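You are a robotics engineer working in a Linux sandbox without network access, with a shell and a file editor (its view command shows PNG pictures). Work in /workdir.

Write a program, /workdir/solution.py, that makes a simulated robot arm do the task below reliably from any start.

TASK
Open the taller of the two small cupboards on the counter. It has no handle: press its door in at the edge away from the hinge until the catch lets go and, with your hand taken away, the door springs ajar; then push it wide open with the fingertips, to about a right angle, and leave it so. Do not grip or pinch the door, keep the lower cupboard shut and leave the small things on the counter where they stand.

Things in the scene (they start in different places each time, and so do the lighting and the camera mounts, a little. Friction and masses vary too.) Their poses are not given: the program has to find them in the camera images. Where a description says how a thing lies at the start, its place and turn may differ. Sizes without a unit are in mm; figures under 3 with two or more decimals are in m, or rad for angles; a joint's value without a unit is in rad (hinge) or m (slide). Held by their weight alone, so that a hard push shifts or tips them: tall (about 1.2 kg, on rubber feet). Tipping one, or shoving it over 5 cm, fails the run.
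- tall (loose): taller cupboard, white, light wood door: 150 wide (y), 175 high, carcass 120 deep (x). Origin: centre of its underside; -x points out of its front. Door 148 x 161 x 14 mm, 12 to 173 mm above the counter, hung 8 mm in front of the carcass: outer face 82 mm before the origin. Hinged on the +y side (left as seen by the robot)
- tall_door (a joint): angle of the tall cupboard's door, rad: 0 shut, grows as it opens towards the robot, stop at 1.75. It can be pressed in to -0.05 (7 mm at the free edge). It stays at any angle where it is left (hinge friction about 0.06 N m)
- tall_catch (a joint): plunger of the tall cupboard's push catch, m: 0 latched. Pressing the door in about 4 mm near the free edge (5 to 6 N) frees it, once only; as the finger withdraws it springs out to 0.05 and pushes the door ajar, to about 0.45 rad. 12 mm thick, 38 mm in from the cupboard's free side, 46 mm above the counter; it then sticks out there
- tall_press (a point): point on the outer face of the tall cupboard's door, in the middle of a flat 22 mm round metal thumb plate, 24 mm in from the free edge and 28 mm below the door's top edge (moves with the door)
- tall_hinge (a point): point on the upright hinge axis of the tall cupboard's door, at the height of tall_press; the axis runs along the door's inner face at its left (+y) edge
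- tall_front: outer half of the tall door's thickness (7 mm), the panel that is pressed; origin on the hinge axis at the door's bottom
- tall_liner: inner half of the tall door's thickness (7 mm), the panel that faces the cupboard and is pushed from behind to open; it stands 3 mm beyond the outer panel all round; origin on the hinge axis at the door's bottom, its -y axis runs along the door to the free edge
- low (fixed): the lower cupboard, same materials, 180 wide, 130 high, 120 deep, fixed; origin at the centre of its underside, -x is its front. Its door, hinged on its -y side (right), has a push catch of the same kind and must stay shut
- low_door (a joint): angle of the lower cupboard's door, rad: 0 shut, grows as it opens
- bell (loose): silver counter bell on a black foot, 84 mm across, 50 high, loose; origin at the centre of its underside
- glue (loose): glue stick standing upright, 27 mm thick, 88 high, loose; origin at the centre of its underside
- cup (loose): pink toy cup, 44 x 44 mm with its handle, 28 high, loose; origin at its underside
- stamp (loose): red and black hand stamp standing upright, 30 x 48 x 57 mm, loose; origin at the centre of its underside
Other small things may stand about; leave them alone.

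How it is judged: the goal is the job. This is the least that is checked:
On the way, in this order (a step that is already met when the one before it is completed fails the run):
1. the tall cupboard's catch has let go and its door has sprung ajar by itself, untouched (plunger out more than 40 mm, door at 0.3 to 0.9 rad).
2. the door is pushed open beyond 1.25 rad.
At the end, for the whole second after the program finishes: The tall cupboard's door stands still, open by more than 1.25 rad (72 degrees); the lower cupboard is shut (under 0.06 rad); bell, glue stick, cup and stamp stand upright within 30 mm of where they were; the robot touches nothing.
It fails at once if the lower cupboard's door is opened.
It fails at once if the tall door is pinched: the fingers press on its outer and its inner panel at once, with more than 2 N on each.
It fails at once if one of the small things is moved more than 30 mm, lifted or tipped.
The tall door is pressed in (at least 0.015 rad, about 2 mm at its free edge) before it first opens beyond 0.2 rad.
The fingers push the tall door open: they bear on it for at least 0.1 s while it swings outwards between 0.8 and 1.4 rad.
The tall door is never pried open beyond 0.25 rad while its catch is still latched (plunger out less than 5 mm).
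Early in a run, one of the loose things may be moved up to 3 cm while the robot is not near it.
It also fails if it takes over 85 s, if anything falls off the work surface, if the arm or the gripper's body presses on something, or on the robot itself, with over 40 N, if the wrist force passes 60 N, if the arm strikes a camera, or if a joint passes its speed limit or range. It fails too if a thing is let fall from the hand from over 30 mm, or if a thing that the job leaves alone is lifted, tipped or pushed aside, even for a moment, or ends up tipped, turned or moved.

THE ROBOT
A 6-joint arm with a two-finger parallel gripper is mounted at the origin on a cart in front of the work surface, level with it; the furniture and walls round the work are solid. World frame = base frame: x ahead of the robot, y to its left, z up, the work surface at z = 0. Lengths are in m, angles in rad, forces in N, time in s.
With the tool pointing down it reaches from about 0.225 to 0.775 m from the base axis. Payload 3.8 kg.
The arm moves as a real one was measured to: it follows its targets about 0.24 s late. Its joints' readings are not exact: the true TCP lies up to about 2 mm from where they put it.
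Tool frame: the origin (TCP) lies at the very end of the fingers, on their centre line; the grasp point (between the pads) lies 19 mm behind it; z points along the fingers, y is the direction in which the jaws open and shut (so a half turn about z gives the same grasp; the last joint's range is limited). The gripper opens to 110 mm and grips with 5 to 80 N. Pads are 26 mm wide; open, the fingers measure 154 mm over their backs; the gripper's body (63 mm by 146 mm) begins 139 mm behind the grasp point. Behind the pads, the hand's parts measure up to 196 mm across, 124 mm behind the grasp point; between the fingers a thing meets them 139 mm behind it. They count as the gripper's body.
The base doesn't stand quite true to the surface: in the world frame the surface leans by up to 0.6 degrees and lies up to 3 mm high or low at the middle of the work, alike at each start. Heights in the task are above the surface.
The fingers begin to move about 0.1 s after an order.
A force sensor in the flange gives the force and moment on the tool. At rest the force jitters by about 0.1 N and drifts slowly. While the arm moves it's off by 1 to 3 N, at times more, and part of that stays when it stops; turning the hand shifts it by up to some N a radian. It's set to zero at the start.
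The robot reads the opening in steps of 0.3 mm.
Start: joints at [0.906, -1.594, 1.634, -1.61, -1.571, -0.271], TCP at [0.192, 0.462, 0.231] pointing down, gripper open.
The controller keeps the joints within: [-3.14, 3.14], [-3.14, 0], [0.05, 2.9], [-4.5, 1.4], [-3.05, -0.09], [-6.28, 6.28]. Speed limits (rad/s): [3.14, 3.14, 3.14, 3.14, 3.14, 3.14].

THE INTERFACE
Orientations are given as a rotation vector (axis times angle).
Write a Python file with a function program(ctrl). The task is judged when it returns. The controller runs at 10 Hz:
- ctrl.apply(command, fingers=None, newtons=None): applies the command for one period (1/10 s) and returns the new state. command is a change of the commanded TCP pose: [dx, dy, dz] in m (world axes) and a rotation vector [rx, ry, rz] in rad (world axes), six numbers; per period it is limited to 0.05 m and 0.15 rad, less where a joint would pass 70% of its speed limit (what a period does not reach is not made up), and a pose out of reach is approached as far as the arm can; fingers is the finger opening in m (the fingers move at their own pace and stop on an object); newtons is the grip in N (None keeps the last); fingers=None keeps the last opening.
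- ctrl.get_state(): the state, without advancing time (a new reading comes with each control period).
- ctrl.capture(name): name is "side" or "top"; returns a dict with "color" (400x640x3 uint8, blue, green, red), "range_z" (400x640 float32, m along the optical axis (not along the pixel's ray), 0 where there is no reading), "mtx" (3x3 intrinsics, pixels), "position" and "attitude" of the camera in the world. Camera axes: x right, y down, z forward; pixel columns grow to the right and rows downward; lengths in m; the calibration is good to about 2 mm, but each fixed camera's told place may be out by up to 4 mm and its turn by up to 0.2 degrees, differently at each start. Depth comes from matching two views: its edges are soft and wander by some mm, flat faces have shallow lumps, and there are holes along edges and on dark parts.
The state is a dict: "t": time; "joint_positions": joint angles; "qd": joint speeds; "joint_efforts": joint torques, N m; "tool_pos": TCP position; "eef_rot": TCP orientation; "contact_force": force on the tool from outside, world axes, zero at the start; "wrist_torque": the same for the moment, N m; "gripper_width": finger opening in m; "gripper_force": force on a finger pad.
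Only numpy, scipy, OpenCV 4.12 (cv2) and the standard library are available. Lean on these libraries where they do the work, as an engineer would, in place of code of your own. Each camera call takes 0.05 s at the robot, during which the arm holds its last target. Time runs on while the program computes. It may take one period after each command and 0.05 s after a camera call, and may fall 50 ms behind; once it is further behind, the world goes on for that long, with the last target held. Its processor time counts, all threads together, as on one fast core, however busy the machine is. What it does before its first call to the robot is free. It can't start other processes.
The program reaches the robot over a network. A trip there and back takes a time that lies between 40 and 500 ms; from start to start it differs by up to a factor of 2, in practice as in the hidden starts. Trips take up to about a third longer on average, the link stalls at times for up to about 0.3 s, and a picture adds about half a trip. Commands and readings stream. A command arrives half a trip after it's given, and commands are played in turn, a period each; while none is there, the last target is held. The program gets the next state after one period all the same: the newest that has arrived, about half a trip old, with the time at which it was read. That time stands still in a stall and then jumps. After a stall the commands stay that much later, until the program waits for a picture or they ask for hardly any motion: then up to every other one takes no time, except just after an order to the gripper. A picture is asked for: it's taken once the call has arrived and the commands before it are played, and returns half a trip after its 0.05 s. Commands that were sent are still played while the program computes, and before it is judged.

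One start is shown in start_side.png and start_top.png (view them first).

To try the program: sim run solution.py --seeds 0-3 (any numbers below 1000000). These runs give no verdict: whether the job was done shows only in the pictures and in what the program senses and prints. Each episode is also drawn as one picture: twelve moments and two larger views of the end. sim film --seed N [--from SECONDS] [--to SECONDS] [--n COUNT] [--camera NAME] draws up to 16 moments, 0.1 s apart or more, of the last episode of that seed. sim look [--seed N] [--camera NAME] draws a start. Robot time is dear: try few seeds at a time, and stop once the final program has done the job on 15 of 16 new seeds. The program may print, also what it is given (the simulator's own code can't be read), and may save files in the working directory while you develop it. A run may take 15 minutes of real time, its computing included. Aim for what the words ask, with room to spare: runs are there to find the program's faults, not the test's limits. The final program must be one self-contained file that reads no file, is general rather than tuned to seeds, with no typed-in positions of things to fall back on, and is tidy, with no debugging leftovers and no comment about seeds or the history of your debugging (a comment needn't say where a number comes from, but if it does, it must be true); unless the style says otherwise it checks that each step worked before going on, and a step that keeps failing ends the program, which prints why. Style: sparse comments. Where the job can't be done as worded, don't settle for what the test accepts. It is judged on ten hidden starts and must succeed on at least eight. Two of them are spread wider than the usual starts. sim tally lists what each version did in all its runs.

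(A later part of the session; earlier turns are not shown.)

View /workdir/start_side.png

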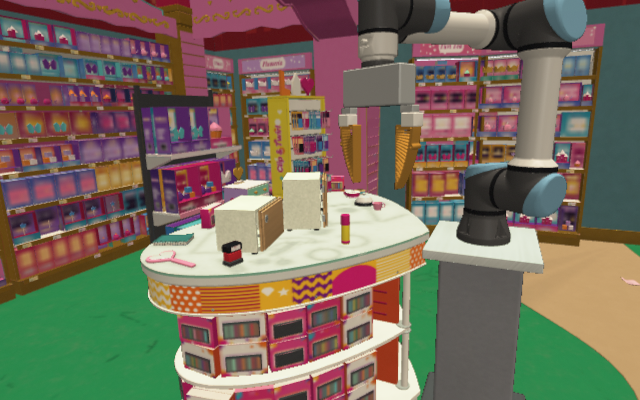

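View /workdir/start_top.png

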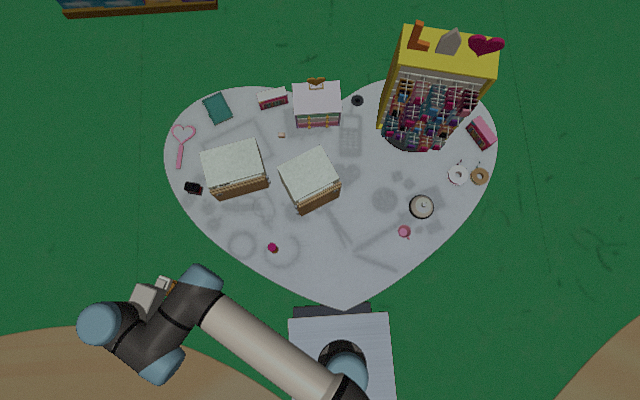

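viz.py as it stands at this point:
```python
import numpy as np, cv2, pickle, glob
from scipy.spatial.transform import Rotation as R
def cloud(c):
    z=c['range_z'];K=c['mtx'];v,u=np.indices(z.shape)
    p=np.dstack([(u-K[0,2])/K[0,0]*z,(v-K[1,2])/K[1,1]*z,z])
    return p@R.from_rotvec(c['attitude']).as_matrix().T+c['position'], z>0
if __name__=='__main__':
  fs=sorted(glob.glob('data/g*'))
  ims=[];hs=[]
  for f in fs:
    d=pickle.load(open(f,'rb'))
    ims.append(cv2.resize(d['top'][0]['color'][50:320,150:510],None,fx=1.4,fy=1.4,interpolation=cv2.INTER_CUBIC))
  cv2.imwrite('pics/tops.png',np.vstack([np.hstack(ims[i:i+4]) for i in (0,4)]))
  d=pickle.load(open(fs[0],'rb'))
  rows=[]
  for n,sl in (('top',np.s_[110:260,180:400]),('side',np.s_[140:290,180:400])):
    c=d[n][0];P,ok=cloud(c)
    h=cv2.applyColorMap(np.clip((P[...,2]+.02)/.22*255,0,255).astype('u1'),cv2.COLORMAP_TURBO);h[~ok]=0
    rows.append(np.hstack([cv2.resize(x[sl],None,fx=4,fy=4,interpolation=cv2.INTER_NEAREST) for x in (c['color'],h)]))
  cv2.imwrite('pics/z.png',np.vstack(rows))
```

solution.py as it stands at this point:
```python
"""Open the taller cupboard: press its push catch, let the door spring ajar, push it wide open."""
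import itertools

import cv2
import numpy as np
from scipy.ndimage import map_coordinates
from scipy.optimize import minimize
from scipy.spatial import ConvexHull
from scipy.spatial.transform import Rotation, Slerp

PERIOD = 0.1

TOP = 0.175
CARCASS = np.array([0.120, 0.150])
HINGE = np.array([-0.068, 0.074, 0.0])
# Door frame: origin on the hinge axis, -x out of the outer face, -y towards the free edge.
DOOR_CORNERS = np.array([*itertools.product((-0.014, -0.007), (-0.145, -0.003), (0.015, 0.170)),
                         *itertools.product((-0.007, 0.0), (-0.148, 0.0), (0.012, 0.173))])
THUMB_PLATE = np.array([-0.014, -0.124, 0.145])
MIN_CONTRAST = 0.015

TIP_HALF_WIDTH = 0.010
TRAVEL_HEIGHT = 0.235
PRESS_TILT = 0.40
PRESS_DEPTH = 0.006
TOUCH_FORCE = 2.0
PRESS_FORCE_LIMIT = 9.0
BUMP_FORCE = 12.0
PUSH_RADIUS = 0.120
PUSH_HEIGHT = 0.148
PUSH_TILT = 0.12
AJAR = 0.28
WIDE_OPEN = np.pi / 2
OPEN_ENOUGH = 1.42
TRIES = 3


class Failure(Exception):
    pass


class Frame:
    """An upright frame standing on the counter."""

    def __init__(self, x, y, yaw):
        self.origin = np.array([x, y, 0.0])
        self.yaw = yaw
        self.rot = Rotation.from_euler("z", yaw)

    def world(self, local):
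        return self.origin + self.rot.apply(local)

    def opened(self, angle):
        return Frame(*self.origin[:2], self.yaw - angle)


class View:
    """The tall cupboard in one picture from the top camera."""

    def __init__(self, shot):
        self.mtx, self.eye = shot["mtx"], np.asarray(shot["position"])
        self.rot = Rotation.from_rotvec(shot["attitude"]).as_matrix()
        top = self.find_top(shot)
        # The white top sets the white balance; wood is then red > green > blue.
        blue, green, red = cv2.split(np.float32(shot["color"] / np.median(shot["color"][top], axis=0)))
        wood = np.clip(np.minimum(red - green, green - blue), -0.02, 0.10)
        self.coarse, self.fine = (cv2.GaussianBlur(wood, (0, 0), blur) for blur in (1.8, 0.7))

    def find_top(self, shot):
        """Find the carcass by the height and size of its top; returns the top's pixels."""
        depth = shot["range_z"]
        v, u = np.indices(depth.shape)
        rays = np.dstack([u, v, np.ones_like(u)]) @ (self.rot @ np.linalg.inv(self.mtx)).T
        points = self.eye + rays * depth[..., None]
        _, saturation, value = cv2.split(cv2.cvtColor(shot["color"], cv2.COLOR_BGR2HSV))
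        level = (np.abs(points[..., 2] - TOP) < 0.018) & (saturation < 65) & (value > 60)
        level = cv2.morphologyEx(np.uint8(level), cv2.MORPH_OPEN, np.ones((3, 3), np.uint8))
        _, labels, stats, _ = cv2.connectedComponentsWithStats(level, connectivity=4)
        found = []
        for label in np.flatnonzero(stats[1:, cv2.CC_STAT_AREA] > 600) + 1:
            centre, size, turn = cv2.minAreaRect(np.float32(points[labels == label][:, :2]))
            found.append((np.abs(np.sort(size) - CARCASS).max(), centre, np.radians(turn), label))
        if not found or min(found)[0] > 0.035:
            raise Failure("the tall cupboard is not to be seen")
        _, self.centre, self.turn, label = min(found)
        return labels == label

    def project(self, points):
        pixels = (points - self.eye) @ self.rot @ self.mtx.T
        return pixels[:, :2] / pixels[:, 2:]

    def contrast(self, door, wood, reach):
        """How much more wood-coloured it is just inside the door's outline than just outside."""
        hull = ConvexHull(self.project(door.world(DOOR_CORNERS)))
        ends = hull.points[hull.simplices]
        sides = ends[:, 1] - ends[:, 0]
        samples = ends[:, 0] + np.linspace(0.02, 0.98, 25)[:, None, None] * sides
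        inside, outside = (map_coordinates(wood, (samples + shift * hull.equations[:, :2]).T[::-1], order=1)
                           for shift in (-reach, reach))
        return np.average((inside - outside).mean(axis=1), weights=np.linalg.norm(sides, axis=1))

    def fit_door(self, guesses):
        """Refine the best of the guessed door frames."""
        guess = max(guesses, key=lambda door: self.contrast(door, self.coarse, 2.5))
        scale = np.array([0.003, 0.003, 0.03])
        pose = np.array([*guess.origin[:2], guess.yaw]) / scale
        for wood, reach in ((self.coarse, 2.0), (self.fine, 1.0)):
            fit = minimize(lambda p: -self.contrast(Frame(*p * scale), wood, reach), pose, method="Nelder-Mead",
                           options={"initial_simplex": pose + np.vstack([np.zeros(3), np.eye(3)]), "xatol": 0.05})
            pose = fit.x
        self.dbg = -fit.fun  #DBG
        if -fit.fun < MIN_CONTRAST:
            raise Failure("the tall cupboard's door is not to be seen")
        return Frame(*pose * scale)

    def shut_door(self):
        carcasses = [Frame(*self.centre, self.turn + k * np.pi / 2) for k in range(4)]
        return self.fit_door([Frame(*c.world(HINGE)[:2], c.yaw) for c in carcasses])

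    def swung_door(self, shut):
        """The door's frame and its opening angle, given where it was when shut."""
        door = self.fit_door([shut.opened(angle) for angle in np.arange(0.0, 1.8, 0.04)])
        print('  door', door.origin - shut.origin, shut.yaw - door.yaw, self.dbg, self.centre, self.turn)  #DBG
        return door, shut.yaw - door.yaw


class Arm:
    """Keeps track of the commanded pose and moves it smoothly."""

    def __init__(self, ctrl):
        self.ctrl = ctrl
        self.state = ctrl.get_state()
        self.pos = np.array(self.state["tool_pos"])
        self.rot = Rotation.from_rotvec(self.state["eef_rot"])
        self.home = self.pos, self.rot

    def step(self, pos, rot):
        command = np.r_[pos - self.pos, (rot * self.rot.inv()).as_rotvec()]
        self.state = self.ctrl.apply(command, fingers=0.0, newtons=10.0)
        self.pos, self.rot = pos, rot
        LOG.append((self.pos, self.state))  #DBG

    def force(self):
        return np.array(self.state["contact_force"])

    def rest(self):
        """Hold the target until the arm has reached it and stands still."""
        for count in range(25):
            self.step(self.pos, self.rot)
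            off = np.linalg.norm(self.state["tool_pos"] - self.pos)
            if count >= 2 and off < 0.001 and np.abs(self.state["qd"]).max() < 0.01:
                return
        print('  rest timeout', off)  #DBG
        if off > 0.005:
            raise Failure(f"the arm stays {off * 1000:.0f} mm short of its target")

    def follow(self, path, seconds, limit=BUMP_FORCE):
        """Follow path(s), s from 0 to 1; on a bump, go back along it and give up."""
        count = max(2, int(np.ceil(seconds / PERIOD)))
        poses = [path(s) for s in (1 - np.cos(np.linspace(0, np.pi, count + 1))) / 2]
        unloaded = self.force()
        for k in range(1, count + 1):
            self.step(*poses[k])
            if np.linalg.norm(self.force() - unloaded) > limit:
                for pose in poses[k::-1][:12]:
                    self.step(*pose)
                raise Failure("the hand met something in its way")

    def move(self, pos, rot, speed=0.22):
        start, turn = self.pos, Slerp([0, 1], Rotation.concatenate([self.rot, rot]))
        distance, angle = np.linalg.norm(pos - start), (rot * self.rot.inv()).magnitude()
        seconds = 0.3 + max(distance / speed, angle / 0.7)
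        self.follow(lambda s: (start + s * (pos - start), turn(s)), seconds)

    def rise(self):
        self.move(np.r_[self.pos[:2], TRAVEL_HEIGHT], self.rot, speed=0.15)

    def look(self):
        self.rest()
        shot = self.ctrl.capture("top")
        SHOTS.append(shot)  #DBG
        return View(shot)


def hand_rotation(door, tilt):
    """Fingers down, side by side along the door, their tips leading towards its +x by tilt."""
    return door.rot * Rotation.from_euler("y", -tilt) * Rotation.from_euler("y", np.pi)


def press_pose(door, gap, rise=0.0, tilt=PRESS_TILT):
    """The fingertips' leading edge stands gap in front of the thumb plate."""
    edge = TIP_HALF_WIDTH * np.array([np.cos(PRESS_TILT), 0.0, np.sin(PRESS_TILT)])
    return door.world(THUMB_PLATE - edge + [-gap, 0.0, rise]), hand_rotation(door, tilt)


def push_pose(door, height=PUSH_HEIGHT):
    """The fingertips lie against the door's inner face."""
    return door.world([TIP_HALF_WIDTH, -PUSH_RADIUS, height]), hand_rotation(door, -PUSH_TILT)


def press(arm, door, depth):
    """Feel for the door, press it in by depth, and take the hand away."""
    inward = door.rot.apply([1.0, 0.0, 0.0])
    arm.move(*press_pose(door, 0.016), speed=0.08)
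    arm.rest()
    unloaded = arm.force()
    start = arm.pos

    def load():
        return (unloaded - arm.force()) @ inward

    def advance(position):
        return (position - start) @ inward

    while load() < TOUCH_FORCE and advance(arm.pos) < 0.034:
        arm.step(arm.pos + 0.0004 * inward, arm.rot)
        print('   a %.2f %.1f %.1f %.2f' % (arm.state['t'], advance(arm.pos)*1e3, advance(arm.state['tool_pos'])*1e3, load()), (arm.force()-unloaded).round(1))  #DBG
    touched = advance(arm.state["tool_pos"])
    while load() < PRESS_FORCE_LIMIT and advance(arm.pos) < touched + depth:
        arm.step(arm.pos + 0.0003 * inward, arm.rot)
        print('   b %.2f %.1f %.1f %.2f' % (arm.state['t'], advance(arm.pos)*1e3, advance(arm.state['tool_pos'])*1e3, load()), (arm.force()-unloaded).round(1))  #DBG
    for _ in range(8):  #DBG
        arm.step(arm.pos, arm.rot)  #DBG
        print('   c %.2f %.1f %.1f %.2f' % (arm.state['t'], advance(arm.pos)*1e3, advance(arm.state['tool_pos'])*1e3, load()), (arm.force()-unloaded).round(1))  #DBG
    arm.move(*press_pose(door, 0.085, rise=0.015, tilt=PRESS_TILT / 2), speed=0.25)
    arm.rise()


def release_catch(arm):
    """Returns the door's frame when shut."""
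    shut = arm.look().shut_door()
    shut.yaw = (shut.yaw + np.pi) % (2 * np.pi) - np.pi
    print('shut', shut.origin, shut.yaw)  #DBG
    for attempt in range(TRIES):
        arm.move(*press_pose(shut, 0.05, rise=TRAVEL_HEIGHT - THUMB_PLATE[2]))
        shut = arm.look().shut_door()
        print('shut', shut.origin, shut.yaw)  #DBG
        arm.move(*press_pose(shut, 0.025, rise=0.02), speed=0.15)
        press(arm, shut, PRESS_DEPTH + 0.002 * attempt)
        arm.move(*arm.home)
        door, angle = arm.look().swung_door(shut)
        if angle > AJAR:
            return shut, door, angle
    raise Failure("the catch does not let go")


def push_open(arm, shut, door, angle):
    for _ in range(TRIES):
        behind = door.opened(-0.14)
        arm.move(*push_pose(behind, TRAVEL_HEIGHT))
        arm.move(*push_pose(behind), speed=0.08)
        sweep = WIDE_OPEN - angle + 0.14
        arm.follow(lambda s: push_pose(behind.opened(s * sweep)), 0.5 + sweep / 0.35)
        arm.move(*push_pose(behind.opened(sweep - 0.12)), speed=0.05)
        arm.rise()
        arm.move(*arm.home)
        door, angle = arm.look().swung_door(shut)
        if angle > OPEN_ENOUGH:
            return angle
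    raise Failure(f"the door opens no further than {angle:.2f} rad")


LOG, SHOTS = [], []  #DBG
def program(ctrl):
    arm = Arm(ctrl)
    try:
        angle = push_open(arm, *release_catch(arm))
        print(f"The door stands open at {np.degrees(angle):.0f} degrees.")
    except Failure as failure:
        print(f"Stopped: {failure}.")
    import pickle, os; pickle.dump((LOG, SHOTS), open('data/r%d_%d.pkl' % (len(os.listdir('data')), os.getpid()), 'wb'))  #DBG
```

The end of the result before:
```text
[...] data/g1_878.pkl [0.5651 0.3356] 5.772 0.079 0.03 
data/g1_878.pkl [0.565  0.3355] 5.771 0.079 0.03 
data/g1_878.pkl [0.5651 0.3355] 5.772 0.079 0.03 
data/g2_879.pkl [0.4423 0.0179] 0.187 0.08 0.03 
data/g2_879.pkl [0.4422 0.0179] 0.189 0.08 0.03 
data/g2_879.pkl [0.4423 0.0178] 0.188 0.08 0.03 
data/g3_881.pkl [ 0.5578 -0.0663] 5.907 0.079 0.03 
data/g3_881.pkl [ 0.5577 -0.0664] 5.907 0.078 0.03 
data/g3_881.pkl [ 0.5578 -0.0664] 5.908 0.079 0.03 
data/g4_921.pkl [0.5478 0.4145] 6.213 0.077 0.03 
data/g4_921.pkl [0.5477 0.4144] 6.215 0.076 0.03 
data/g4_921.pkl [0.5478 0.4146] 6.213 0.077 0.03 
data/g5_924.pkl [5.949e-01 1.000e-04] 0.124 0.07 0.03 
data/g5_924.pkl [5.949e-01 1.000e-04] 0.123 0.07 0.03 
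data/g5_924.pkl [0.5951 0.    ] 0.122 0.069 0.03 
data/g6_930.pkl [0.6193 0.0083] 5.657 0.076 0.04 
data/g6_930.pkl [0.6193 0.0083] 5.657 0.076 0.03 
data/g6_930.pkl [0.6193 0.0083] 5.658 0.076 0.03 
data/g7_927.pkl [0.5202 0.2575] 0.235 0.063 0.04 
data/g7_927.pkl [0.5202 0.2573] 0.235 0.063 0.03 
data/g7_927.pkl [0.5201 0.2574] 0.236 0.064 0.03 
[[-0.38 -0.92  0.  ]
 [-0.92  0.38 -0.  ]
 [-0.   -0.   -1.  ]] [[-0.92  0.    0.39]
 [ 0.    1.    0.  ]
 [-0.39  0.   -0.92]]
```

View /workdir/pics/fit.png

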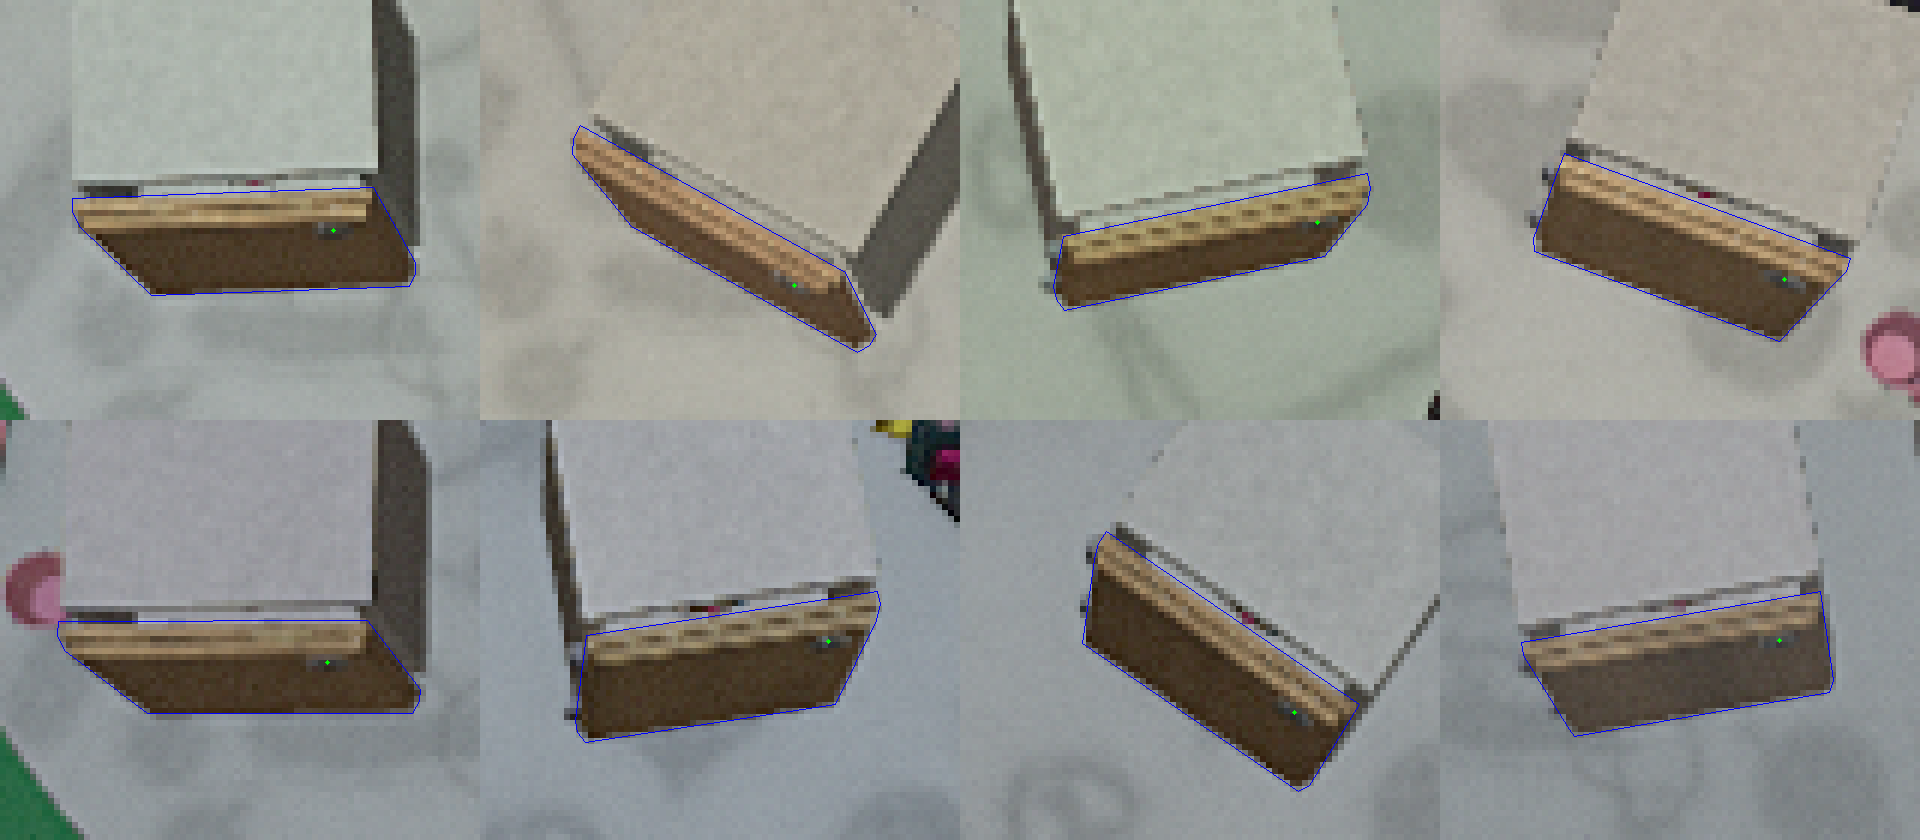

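```bash
cd /workdir; python3 - <<'E'
s=open('solution.py').read()
s=s.replace("self.home = self.pos, self.rot","self.home = self.pos")
s=s.replace("        arm.move(*arm.home)\n        door, angle = arm.look().swung_door(shut)\n        if angle > AJAR","        arm.move(arm.home, hand_rotation(shut, 0.0))\n        door, angle = arm.look().swung_door(shut)\n        if angle > AJAR")
s=s.replace("arm.move(*arm.home)","arm.move(arm.home, arm.rot)")
s=s.replace("    shut.yaw = (shut.yaw + np.pi) % (2 * np.pi) - np.pi\n","")
open('solution.py','w').write(s)
E
sim run solution.py --seeds 2; ls pics
```

```text
seed 2: ran (45.36 s)
  peaks (forces smoothed over 0.04 s; joint_speed as a share of its limit): {'wrist_N': 7.1, 'joint_speed': 0.2}
  printed:
    shut [0.55447391 0.38437823 0.        ] 0.0138857515368761
    shut [0.56954879 0.39448317 0.        ] 0.01297185884797421
       a 5.90 0.4 -0.1 0.29 [-0.3  0.3  0.1]
       a 6.00 0.8 -0.0 0.16 [-0.2  0.3 -0. ]
       a 6.10 1.2 0.0 0.17 [-0.2  0.5  0.1]
       a 6.20 1.6 0.2 -0.22 [ 0.2  0.4 -0.1]
       a 6.30 2.0 0.4 -0.55 [ 0.5 -0.2 -0.4]
       a 6.40 2.4 0.7 0.07 [-0.1 -0.2 -0.3]
       a 6.50 2.8 1.1 0.45 [-0.4 -0.3 -0.8]
       a 6.60 3.2 1.5 0.74 [-0.7 -0.3 -0.7]
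       a 6.70 3.6 1.9 0.06 [-0.1 -0.  -0.9]
       a 6.80 4.0 2.3 -0.44 [ 0.4  0.1 -1.1]
       a 6.90 4.4 2.7 -0.05 [ 0.   0.3 -0.7]
       a 7.00 4.8 3.1 -0.07 [ 0.1  0.3 -0.6]
       a 7.10 5.2 3.5 0.50 [-0.5  0.1 -0.7]
       a 7.20 5.6 3.9 0.65 [-0.6  0.2 -0.4]
       a 7.30 6.0 4.3 0.70 [-0.7  0.3 -0.4]
       a 7.40 6.4 4.7 0.85 [-0.9  0.8 -0.6]
       a 7.50 6.8 5.1 0.85 [-0.9  0.7 -0.8]
       a 7.60 7.2 5.5 0.84 [-0.8  0.6 -0.5]
       a 7.70 7.6 5.9 0.65 [-0.7  0.6 -1.3]
       a 7.80 8.0 6.3 0.84 [-0.9  0.5 -1.2]
       a 7.90 8.4 6.7 1.11 [-1.1  0.2 -1.5]
       a 8.00 8.8 7.1 0.28 [-0.3 -0.  -0.9]
       a 8.10 9.2 7.5 0.22 [-0.2  0.2 -0.3]
       a 8.20 9.6 7.9 0.28 [-0.3  0.4 -0.7]
       a 8.30 10.0 8.3 0.60 [-0.6  0.6 -0.9]
       a 8.40 10.4 8.7 0.27 [-0.3  0.4 -0.9]
       a 8.50 10.8 9.1 -0.22 [ 0.2  0.  -1.2]
       a 8.60 11.2 9.5 0.04 [-0.  -0.1 -1.3]
       a 8.70 11.6 9.9 0.25 [-0.3 -0.2 -1.1]
       a 8.80 12.0 10.3 0.41 [-0.4 -0.5 -1.2]
       a 8.90 12.4 10.6 0.57 [-0.6 -0.1 -1.1]
       a 9.00 12.8 11.0 1.32 [-1.3 -0.1 -0.9]
       a 9.10 13.2 11.3 2.13 [-2.1 -0.  -0.5]
       b 9.20 13.5 11.7 3.22 [-3.2 -0.5 -0.5]
       b 9.30 13.8 12.1 3.90 [-3.9 -1.  -0.2]
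       b 9.40 14.1 12.4 4.87 [-4.9 -0.7  0.5]
       b 9.50 14.4 12.7 5.49 [-5.5 -1.2  0.8]
       b 9.60 14.7 13.0 6.24 [-6.2 -1.5  1.2]
       b 9.70 15.0 13.3 6.23 [-6.2 -1.3  1.6]
       b 9.80 15.3 13.7 6.26 [-6.2 -1.4  1.6]
       b 9.90 15.6 13.9 6.41 [-6.4 -1.4  1.2]
       b 10.00 15.9 14.3 6.48 [-6.5 -1.5  1.3]
       b 10.10 16.2 14.6 6.28 [-6.3 -1.5  0.7]
       b 10.20 16.5 14.9 6.26 [-6.2 -1.9  1. ]
       b 10.30 16.8 15.2 5.85 [-5.8 -2.   0.6]
       b 10.40 17.1 15.5 6.18 [-6.2 -1.9  0.7]
       b 10.50 17.4 15.8 6.14 [-6.1 -2.   0.6]
       c 10.60 17.4 16.1 6.08 [-6.1 -2.2  0.7]
       c 10.70 17.4 16.4 4.99 [-5.  -1.5  0.5]
       c 10.80 17.4 16.7 5.11 [-5.1 -2.   0.7]
       c 10.90 17.4 16.9 4.92 [-4.9 -2.2  0.5]
       c 11.00 17.4 17.0 4.91 [-4.9 -2.3  0.3]
       c 11.10 17.4 17.1 4.79 [-4.8 -2.2  0.2]
       c 11.20 17.4 17.1 4.73 [-4.7 -2.1  0.5]
       c 11.30 17.4 17.1 4.88 [-4.9 -2.2  0.4]
      door [ 1.28588286e-04 -9.90091359e-05  0.00000000e+00] 0.008679381077380173 0.076752414860606 (0.6381434798240662, 0.3185892403125763) 0.07216301026760459
    shut [0.56996171 0.39453001 0.        ] 0.00041140033531272417
       a 20.98 0.4 -0.0 -0.22 [ 0.2  0.  -0.1]
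       a 21.08 0.8 0.0 -0.31 [ 0.3  0.7 -0. ]
       a 21.18 1.2 0.0 0.09 [-0.1  0.6  0.1]
       a 21.28 1.6 0.2 0.12 [-0.1  0.6 -0.1]
       a 21.38 2.0 0.4 -0.32 [ 0.3  0.6 -0.3]
       a 21.48 2.4 0.8 -0.08 [0.1 0.4 0.1]
       a 21.58 2.8 1.1 0.06 [-0.1  0.3 -0.2]
       a 21.68 3.2 1.5 -0.07 [0.1 0.2 0.5]
       a 21.78 3.6 1.9 -0.13 [0.1 0.1 0.2]
       a 21.88 4.0 2.3 -0.35 [ 0.3 -0.8  0.3]
       a 21.98 4.4 2.7 -0.50 [ 0.5 -0.7 -0.1]
       a 22.08 4.8 3.1 -0.76 [ 0.8 -0.5 -0.2]
       a 22.18 5.2 3.5 -0.17 [0.2 0.2 0.2]
       a 22.28 5.6 3.9 -0.34 [0.3 0.1 0.5]
       a 22.38 6.0 4.3 -0.95 [ 1.  -0.2  0.5]
       a 22.48 6.4 4.7 -0.19 [ 0.2 -0.7 -0.2]
       a 22.58 6.8 5.1 -0.20 [ 0.2 -1.  -0.3]
       a 22.68 7.2 5.5 0.16 [-0.2 -0.4 -0. ]
       a 22.78 7.6 5.9 0.54 [-0.5 -0.6  0.3]
       a 22.88 8.0 6.3 -0.06 [ 0.1 -0.5 -0. ]
       a 22.98 8.4 6.7 0.06 [-0.1  0.   0.1]
       a 23.08 8.8 7.1 0.04 [-0.  -0.   0.2]
       a 23.18 9.2 7.5 0.02 [-0.  -0.1  0.7]
       a 23.28 9.6 7.9 0.56 [-0.6  0.   0.9]
       a 23.38 10.0 8.3 0.33 [-0.3  0.4  0.6]
       a 23.48 10.4 8.7 0.54 [-0.5 -0.2  0.7]
       a 23.58 10.8 9.1 0.45 [-0.4 -0.3  0.8]
       a 23.68 11.2 9.5 0.32 [-0.3  0.1  0.6]
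       a 23.78 11.6 9.9 0.80 [-0.8 -0.2  0.9]
       a 23.88 12.0 10.3 0.28 [-0.3 -0.2  1.3]
       a 23.98 12.4 10.7 0.80 [-0.8  0.1  0.9]
       a 24.08 12.8 11.0 0.60 [-0.6  0.3  1.3]
       a 24.18 13.2 11.5 0.25 [-0.2  0.5  1.1]
       a 24.28 13.6 11.8 0.98 [-1.  -0.1  0.9]
       a 24.38 14.0 12.2 1.57 [-1.6 -0.2  1.2]
       a 24.48 14.4 12.5 2.37 [-2.4 -0.3  1.4]
       b 24.58 14.7 12.9 2.79 [-2.8 -0.8  1.6]
       b 24.68 15.0 13.3 3.62 [-3.6 -0.8  1.8]
       b 24.78 15.3 13.6 4.65 [-4.7 -1.1  2.3]
       b 24.88 15.6 13.9 5.21 [-5.2 -1.2  2.7]
       b 24.98 15.9 14.2 5.58 [-5.6 -1.7  2.9]
       b 25.08 16.2 14.5 5.54 [-5.5 -1.5  2.3]
       b 25.18 16.5 14.9 5.38 [-5.4 -1.4  2.1]
       b 25.28 16.8 15.1 5.72 [-5.7 -1.6  1.9]
       b 25.38 17.1 15.5 5.83 [-5.8 -1.8  1.9]
       b 25.48 17.4 15.8 6.27 [-6.3 -1.6  2. ]
       b 25.58 17.7 16.1 5.79 [-5.8 -1.7  2.4]
       b 25.68 18.0 16.4 6.09 [-6.1 -2.   2.2]
       b 25.78 18.3 16.7 5.53 [-5.5 -1.6  2.2]
       b 25.88 18.6 17.0 5.20 [-5.2 -1.9  2.1]
       b 25.98 18.9 17.3 5.05 [-5.1 -1.9  2.1]
       b 26.08 19.2 17.6 4.86 [-4.9 -2.3  2.3]
       b 26.18 19.5 17.9 4.80 [-4.8 -2.3  2. ]
       b 26.28 19.8 18.2 4.88 [-4.9 -2.1  1.4]
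       b 26.38 20.1 18.5 4.91 [-4.9 -2.5  1.3]
       b 26.48 20.4 18.8 4.55 [-4.5 -2.3  1.2]
       b 26.58 20.7 19.1 5.78 [-5.8 -3.2  1.4]
       c 26.68 20.7 19.4 5.91 [-5.9 -3.3  1.9]
       c 26.78 20.7 19.7 5.89 [-5.9 -3.5  1.9]
       c 26.88 20.7 19.9 6.23 [-6.2 -3.6  2.2]
       c 26.98 20.7 20.2 6.57 [-6.6 -3.   2.1]
       c 27.08 20.7 20.2 6.93 [-6.9 -3.2  2.3]
       c 27.18 20.7 20.3 5.82 [-5.8 -3.   1.9]
       c 27.28 20.7 20.4 5.93 [-5.9 -3.   1.8]
       c 27.38 20.7 20.4 6.04 [-6.  -3.1  1.6]
      door [ 8.61070256e-05 -2.01341204e-04  0.00000000e+00] 0.41226931767398395 0.08312953038428596 (0.6418098211288452, 0.3196597695350647) 0.04154023219321895
      door [-0.00089866  0.00150413  0.        ] 1.5690310990552654 0.07505137245827169 (0.6401968002319336, 0.32114866375923157) 0.0364853485459776
    The door stands open at 90 degrees.
seed 2 drawn, picture: /workdir/pics/film_9_2.png
1 run
f.png
film_9_2.png
fit.png
hm.png
tops.png
z.png
```

View /workdir/pics/film_9_2.png

```bash
cd /workdir; sim film --seed 2 --from 24 --to 28.5 --n 16 --camera side; sim film --seed 2 --camera foo
```

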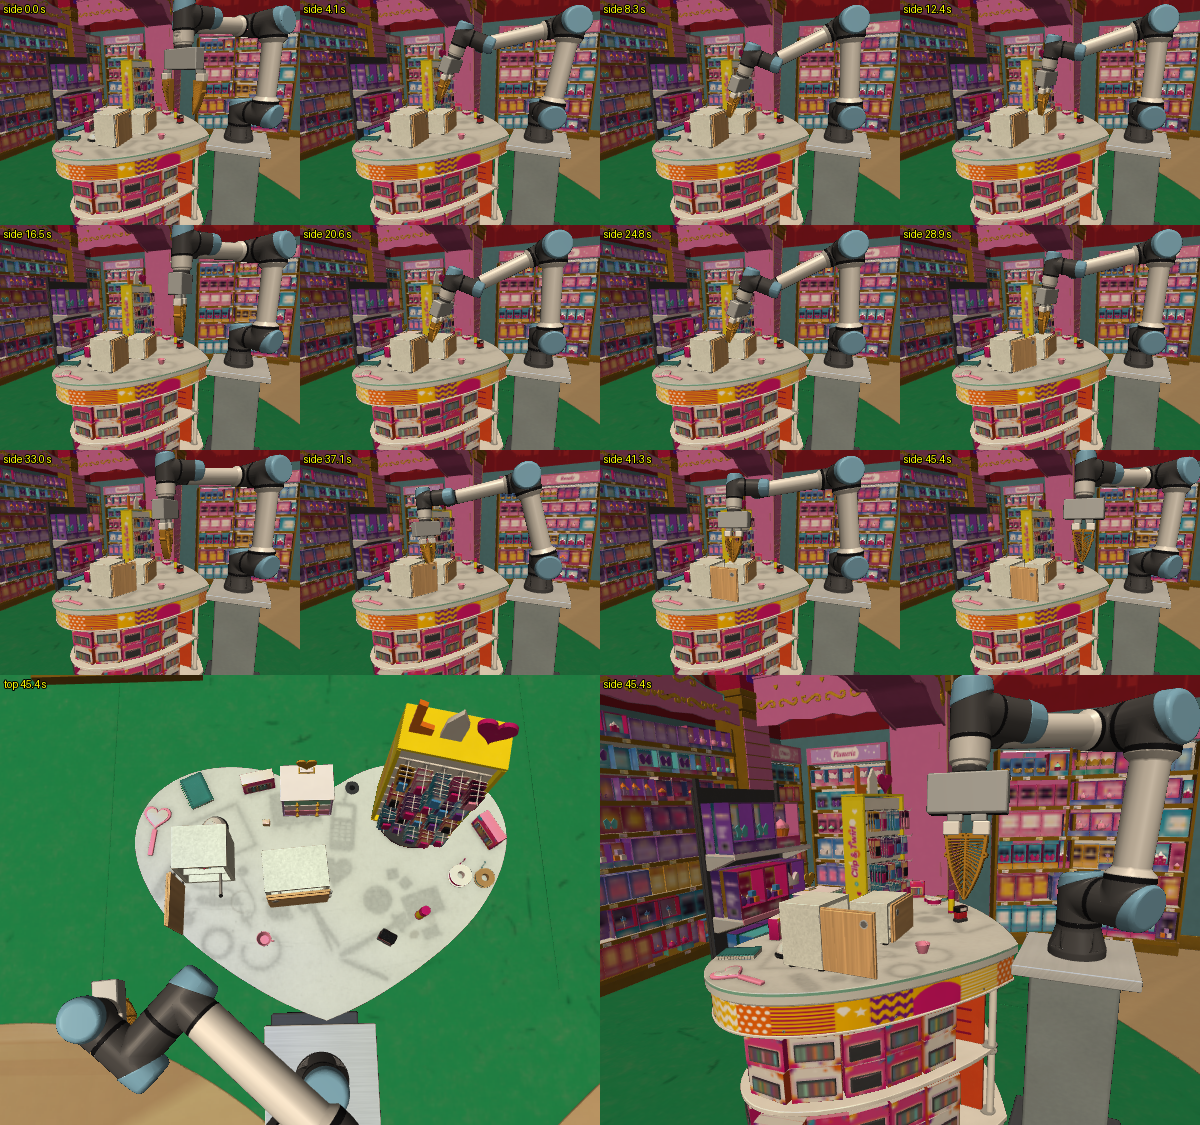

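```text
picture: /workdir/pics/part_0_2.png
refused: cameras: side, top
```

```bash
cd /workdir; python3 - <<'E'
s=open('solution.py').read()
s=s.replace("arm.step(arm.pos + 0.0003 * inward, arm.rot)","arm.step(arm.pos + 0.0003 * inward - [0,0,0.0003], arm.rot)")
s=s.replace("PRESS_DEPTH = 0.006","PRESS_DEPTH = 0.008").replace("PRESS_FORCE_LIMIT = 9.0","PRESS_FORCE_LIMIT = 10.0")
s=s.replace("        print('   a %","        load()>1.2 and print('   a %")
open('solution.py','w').write(s)
E
sim run solution.py --seeds 2-3
```

```text
seed 2: ran (29.87 s)
  peaks (forces smoothed over 0.04 s; joint_speed as a share of its limit): {'wrist_N': 8.98, 'joint_speed': 0.21}
  printed:
    shut [0.55447391 0.38437823 0.        ] 0.0138857515368761
    shut [0.56954879 0.39448317 0.        ] 0.01297185884797421
       a 9.00 12.8 11.0 1.32 [-1.3 -0.1 -0.9]
       a 9.10 13.2 11.3 2.13 [-2.1 -0.  -0.5]
       b 9.20 13.5 11.7 3.22 [-3.2 -0.5 -0.5]
       b 9.30 13.8 12.1 3.90 [-3.9 -1.  -0.2]
       b 9.40 14.1 12.4 4.88 [-4.9 -0.7  0.6]
       b 9.50 14.4 12.8 5.61 [-5.6 -1.2  1.3]
       b 9.60 14.7 13.1 6.34 [-6.3 -1.5  1.9]
       b 9.70 15.0 13.4 6.31 [-6.3 -1.1  2.6]
       b 9.80 15.3 13.7 6.27 [-6.3 -1.1  2.7]
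       b 9.90 15.6 14.0 6.34 [-6.3 -0.9  2.3]
       b 10.00 15.9 14.4 6.40 [-6.4 -0.9  2.5]
       b 10.10 16.2 14.7 6.07 [-6.1 -0.7  1.8]
       b 10.20 16.5 14.9 6.05 [-6.  -1.   2.2]
       b 10.30 16.8 15.3 5.63 [-5.6 -1.   1.8]
       b 10.40 17.1 15.6 5.96 [-5.9 -0.7  1.8]
       b 10.50 17.4 15.9 5.92 [-5.9 -0.8  1.8]
       b 10.60 17.7 16.2 5.83 [-5.8 -0.9  1.8]
       b 10.70 18.0 16.5 4.55 [-4.5 -0.1  1.7]
       b 10.80 18.3 16.8 4.89 [-4.9 -0.6  2.1]
       b 10.90 18.6 17.1 4.60 [-4.6 -0.8  1.8]
       b 11.00 18.9 17.4 4.27 [-4.3 -1.   1.4]
       b 11.10 19.2 17.7 4.92 [-4.9 -0.8  1.9]
       b 11.20 19.5 18.0 5.15 [-5.1 -0.5  2.5]
       c 11.30 19.5 18.3 5.36 [-5.4 -0.5  2.7]
       c 11.40 19.5 18.6 6.05 [-6.  -0.9  3.2]
       c 11.50 19.5 18.8 7.19 [-7.2 -1.5  3.2]
       c 11.60 19.5 19.0 7.28 [-7.3 -1.1  3.2]
       c 11.70 19.5 19.1 7.66 [-7.6 -1.3  3.6]
       c 11.80 19.5 19.2 7.99 [-8.  -1.1  4. ]
       c 11.90 19.5 19.2 6.07 [-6.1 -1.3  2.8]
       c 12.00 19.5 19.2 5.95 [-5.9 -1.2  3. ]
      door [ 0.00038843 -0.00019576  0.        ] 0.4233500009202075 0.083415322316489 (0.6420900821685791, 0.31818529963493347) 0.06452777319542866
      door [-0.00050517  0.00072802  0.        ] 1.5801120998792257 0.07507889899528063 (0.6421810388565063, 0.3204618990421295) 0.05081208162378946
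    The door stands open at 91 degrees.
seed 3: ran (36.53 s)
  peaks (forces smoothed over 0.04 s; joint_speed as a share of its limit): {'wrist_N': 8.07, 'joint_speed': 0.32}
  printed:
    shut [ 0.55777442 -0.06632101  0.        ] 5.907308474487945
    shut [ 0.57879568 -0.07448754  0.        ] 5.907624856617981
       a 11.07 14.0 11.8 1.62 [-1.4  1.   0.4]
       a 11.17 14.4 12.1 2.16 [-1.9  1.2  0.8]
       b 11.27 14.7 12.5 3.10 [-2.9  1.2  0.7]
       b 11.37 15.0 12.8 3.75 [-3.3  1.7  1.4]
       b 11.47 15.3 13.2 4.85 [-4.4  1.9  1. ]
       b 11.57 15.6 13.6 5.82 [-5.4  2.2  1.5]
       b 11.67 15.9 13.9 6.10 [-5.7  2.2  2. ]
       b 11.77 16.2 14.3 6.26 [-6.   1.8  2.5]
       b 11.87 16.5 14.6 6.04 [-5.7  1.9  2.5]
       b 11.97 16.8 15.0 6.04 [-5.6  2.2  2.9]
       b 12.07 17.1 15.2 6.22 [-5.9  2.   3.1]
       b 12.17 17.4 15.5 5.74 [-5.4  2.   2.9]
       b 12.27 17.7 15.9 6.10 [-5.7  2.2  3.5]
       b 12.37 18.0 16.2 5.80 [-5.5  1.8  3.3]
       b 12.47 18.3 16.5 5.72 [-5.5  1.6  3.2]
       b 12.57 18.6 16.8 5.58 [-5.1  2.3  3.2]
       b 12.67 18.9 17.1 5.66 [-5.3  2.1  2.9]
       b 12.77 19.2 17.4 5.54 [-5.2  1.8  3.2]
       b 12.87 19.5 17.7 5.69 [-5.3  2.   3.2]
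       b 12.97 19.8 18.0 5.21 [-4.8  1.9  2.5]
       b 13.07 20.1 18.3 5.45 [-4.9  2.3  2.4]
       b 13.17 20.4 18.6 5.14 [-4.8  2.   2.7]
       c 13.27 20.4 18.9 5.58 [-5.3  1.9  2.6]
       c 13.37 20.4 19.2 5.61 [-5.2  2.2  2.8]
       c 13.47 20.4 19.5 5.46 [-5.   2.2  3.1]
       c 13.57 20.4 19.8 6.51 [-5.9  2.8  3.3]
       c 13.67 20.4 19.9 7.06 [-6.3  3.2  4.1]
       c 13.77 20.4 20.1 6.56 [-6.2  2.1  3.8]
       c 13.87 20.4 20.2 6.83 [-6.3  2.7  4. ]
       c 13.97 20.4 20.2 6.85 [-6.3  2.7  4.3]
      door [-6.02411694e-05 -3.35642595e-04  0.00000000e+00] 0.4266619576100368 0.07820696181138076 (0.617085874080658, -0.1720818281173706) 1.1276122329437583
      door [-0.00041551  0.00051833  0.        ] 1.5522061518814239 0.08528323696268456 (0.6183493137359619, -0.17128728330135345) 1.1849044180004695
    The door stands open at 89 degrees.
seed 2 drawn, picture: /workdir/pics/film_11_2.png
seed 3 drawn, picture: /workdir/pics/film_11_3.png
2 run
```

```bash
cd /workdir; sim film --seed 3 --from 0.5 --to 5 --n 16 --camera top;  sim film --seed 3 --from 22 --to 31 --n 12 --camera top; sim film --seed 2 --from 11.9 --to 13.4 --n 16 --camera side; sim film --seed 2 --from 0.5 --to 5 --n 16 --camera top
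```

```text
picture: /workdir/pics/part_1_3.png
picture: /workdir/pics/part_2_3.png
picture: /workdir/pics/part_3_2.png
picture: /workdir/pics/part_4_2.png
```

View /workdir/pics/part_1_3.png

View /workdir/pics/part_2_3.png

View /workdir/pics/part_3_2.png

View /workdir/pics/part_4_2.png

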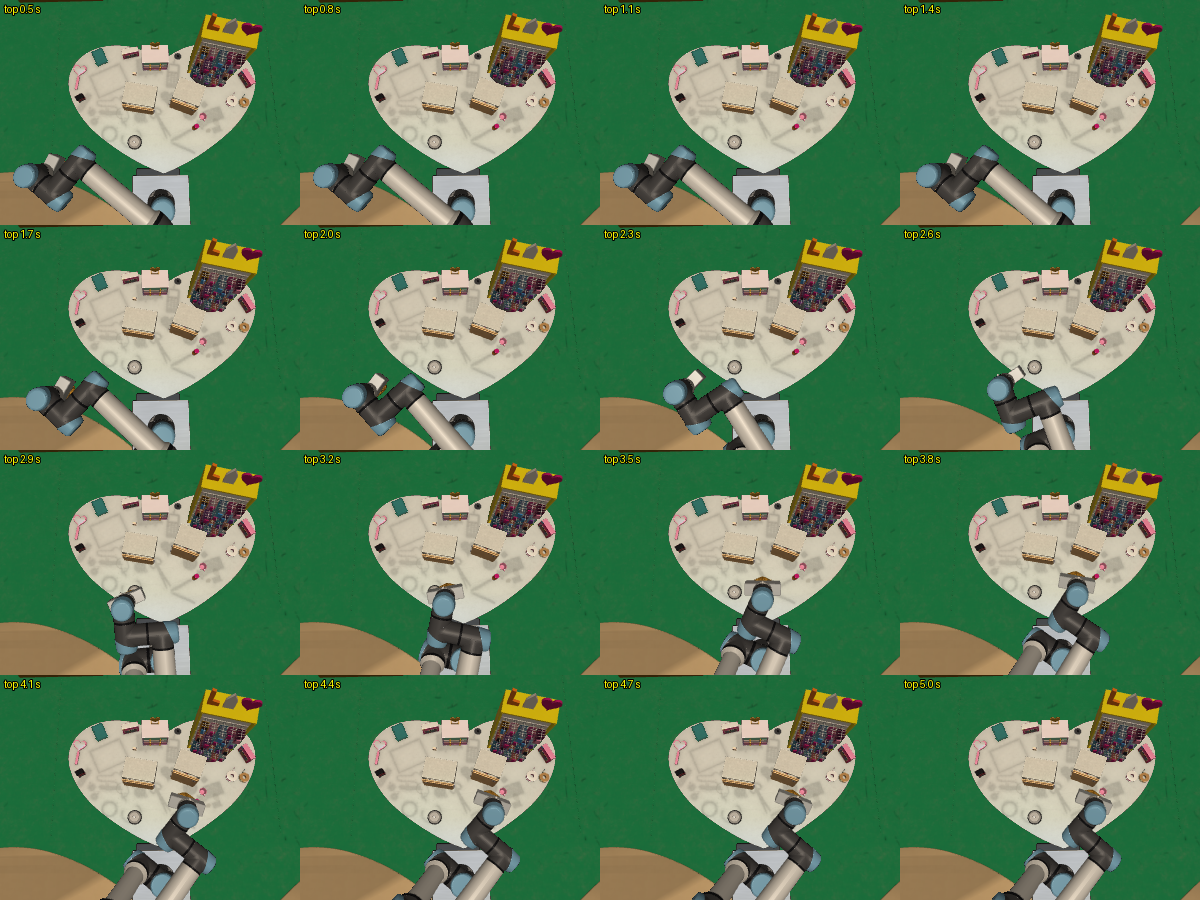

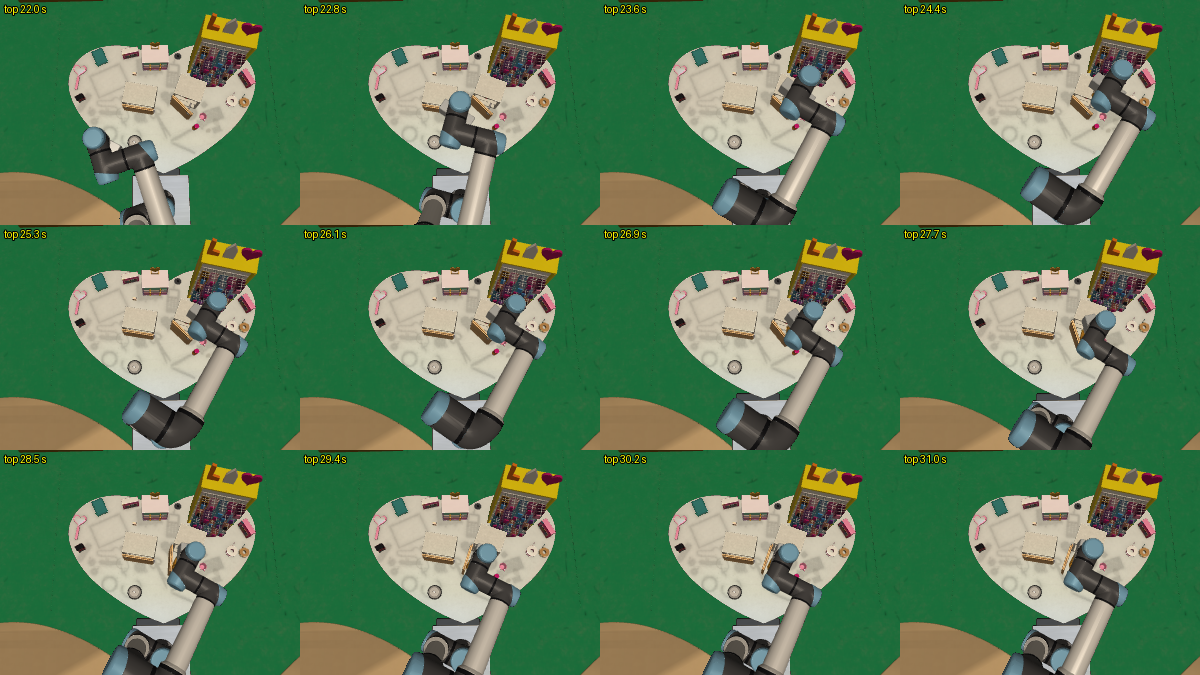

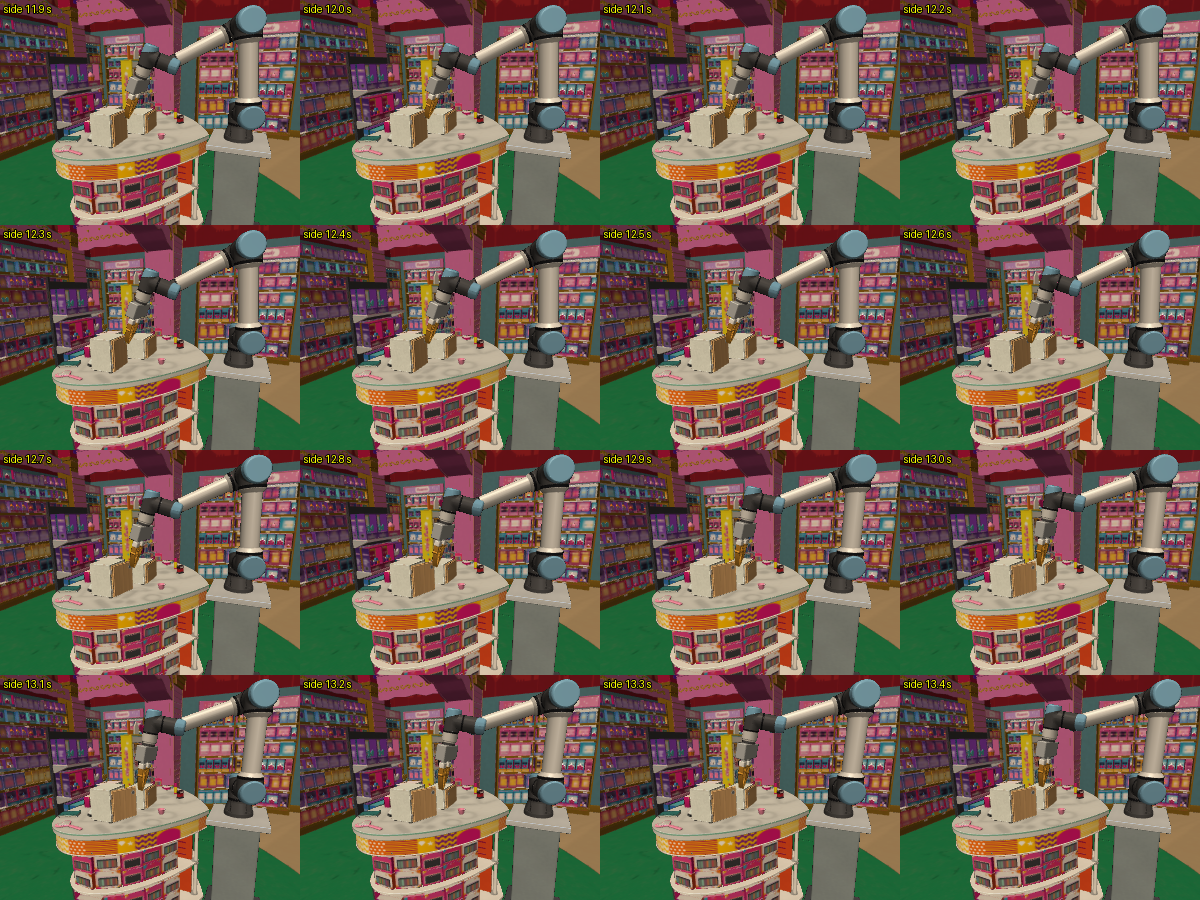

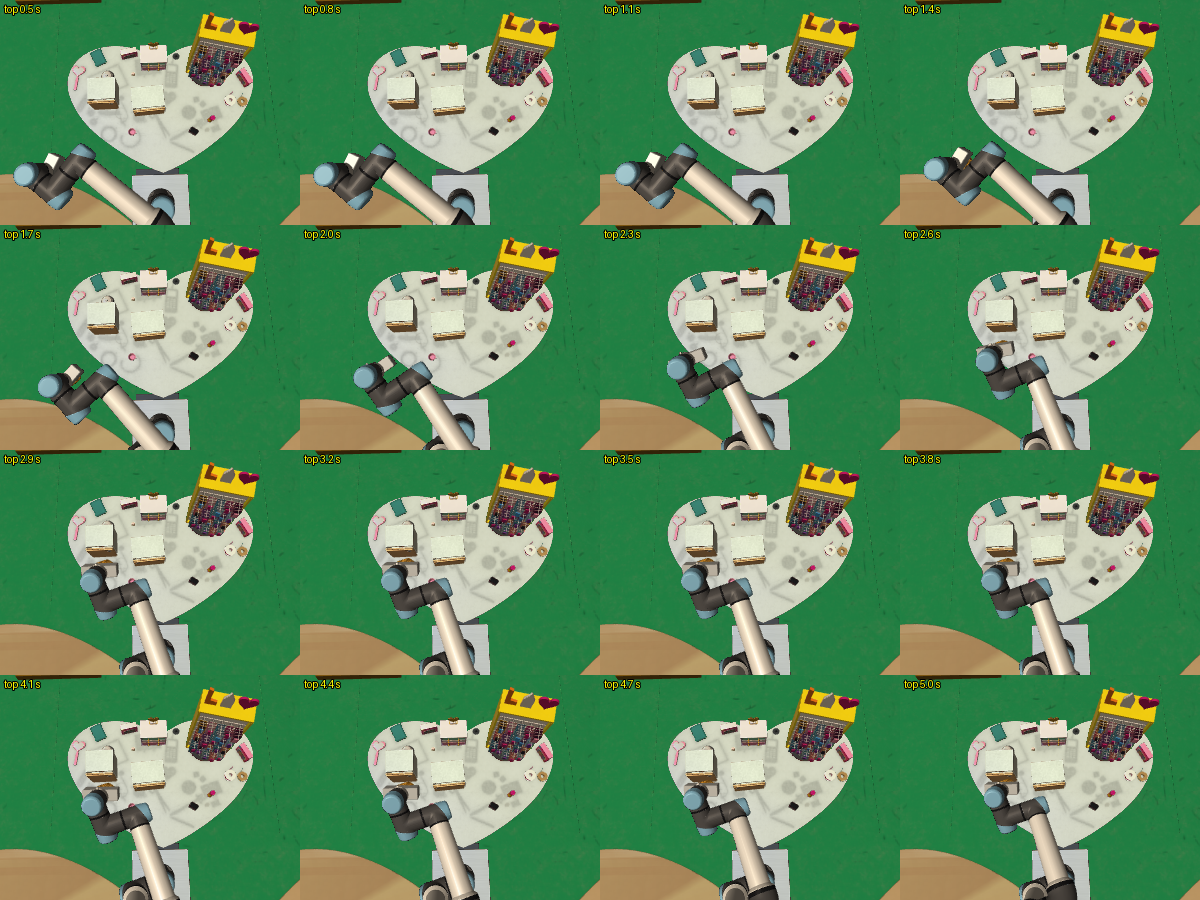

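```bash
cd /workdir; cat > t3.py <<'E'
from viz import *
from solution import Frame,HINGE,hand_rotation
from scipy.spatial import cKDTree
ps=[]
for f in sorted(glob.glob('data/g*')):
    d=pickle.load(open(f,'rb'))
    for n in ('top','side'):
        P,ok=cloud(d[n][0]);p=P[ok];ps.append(p[(p[:,2]>.2)&(p[:,2]<.8)&(p[:,0]>.55)&(p[:,0]<1.1)&(abs(p[:,1])<.7)])
p=np.vstack(ps);T=cKDTree(p);p=p[T.query(p,12)[0][:,-1]<.008];T=cKDTree(p)
for z in np.arange(.2,.65,.05):
    q=p[(p[:,2]>z)&(p[:,2]<z+.05)]
    if len(q):print(round(z,2),q[q[:,0].argmin()].round(3),q[:,1].max().round(3))
body=np.array([[x,y,-z] for x in(-.032,.032) for y in np.linspace(-.073,.073,7) for z in (.158,.2,.235)])
wr=np.array([[r*np.cos(a),r*np.sin(a),-z] for z,r in((.26,.04),(.3,.045),(.35,.06),(.41,.045)) for a in np.arange(0,6.3,.4)])
H=np.vstack([body,wr])
for x,y,yaw in [(.617,-.172,-.37),(.65,-.08,.12),(.66,-.12,.6),(.62,-.17,.6),(.66,-.17,.3),(.68,-.15,.7),(.63,-.22,.5),(.63,-.22,-.5)]:
    c=Frame(x,y,yaw);D=Frame(*c.world(HINGE)[:2],yaw).opened(.29)
    print(x,y,yaw,[round(min(T.query(hand_rotation(D,t).apply(H)+D.world([.013,-.128,h]))[0].min() for h in(.148,.19,.235)),3) for t in(-.12,0,.1,.2)])
E
python3 t3.py
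```

```text
0.2 [ 0.665 -0.366  0.247] -0.157
0.25 [ 0.665 -0.361  0.256] -0.159
0.3 [ 0.656 -0.36   0.349] -0.159
0.35 [ 0.655 -0.359  0.368] -0.158
0.4 [ 0.695 -0.395  0.45 ] -0.157
0.45 [ 0.696 -0.397  0.452] -0.169
0.5 [ 0.745 -0.388  0.51 ] -0.195
0.55 [ 0.787 -0.201  0.551] -0.196
0.617 -0.172 -0.37 [np.float64(0.1), np.float64(0.119), np.float64(0.135), np.float64(0.151)]
0.65 -0.08 0.12 [np.float64(0.061), np.float64(0.083), np.float64(0.099), np.float64(0.114)]
0.66 -0.12 0.6 [np.float64(0.001), np.float64(0.001), np.float64(0.01), np.float64(0.025)]
0.62 -0.17 0.6 [np.float64(0.021), np.float64(0.038), np.float64(0.049), np.float64(0.062)]
0.66 -0.17 0.3 [np.float64(0.017), np.float64(0.04), np.float64(0.056), np.float64(0.072)]
0.68 -0.15 0.7 [np.float64(0.0), np.float64(0.001), np.float64(0.001), np.float64(0.004)]
0.63 -0.22 0.5 [np.float64(0.01), np.float64(0.036), np.float64(0.052), np.float64(0.068)]
0.63 -0.22 -0.5 [np.float64(0.064), np.float64(0.085), np.float64(0.1), np.float64(0.115)]
```

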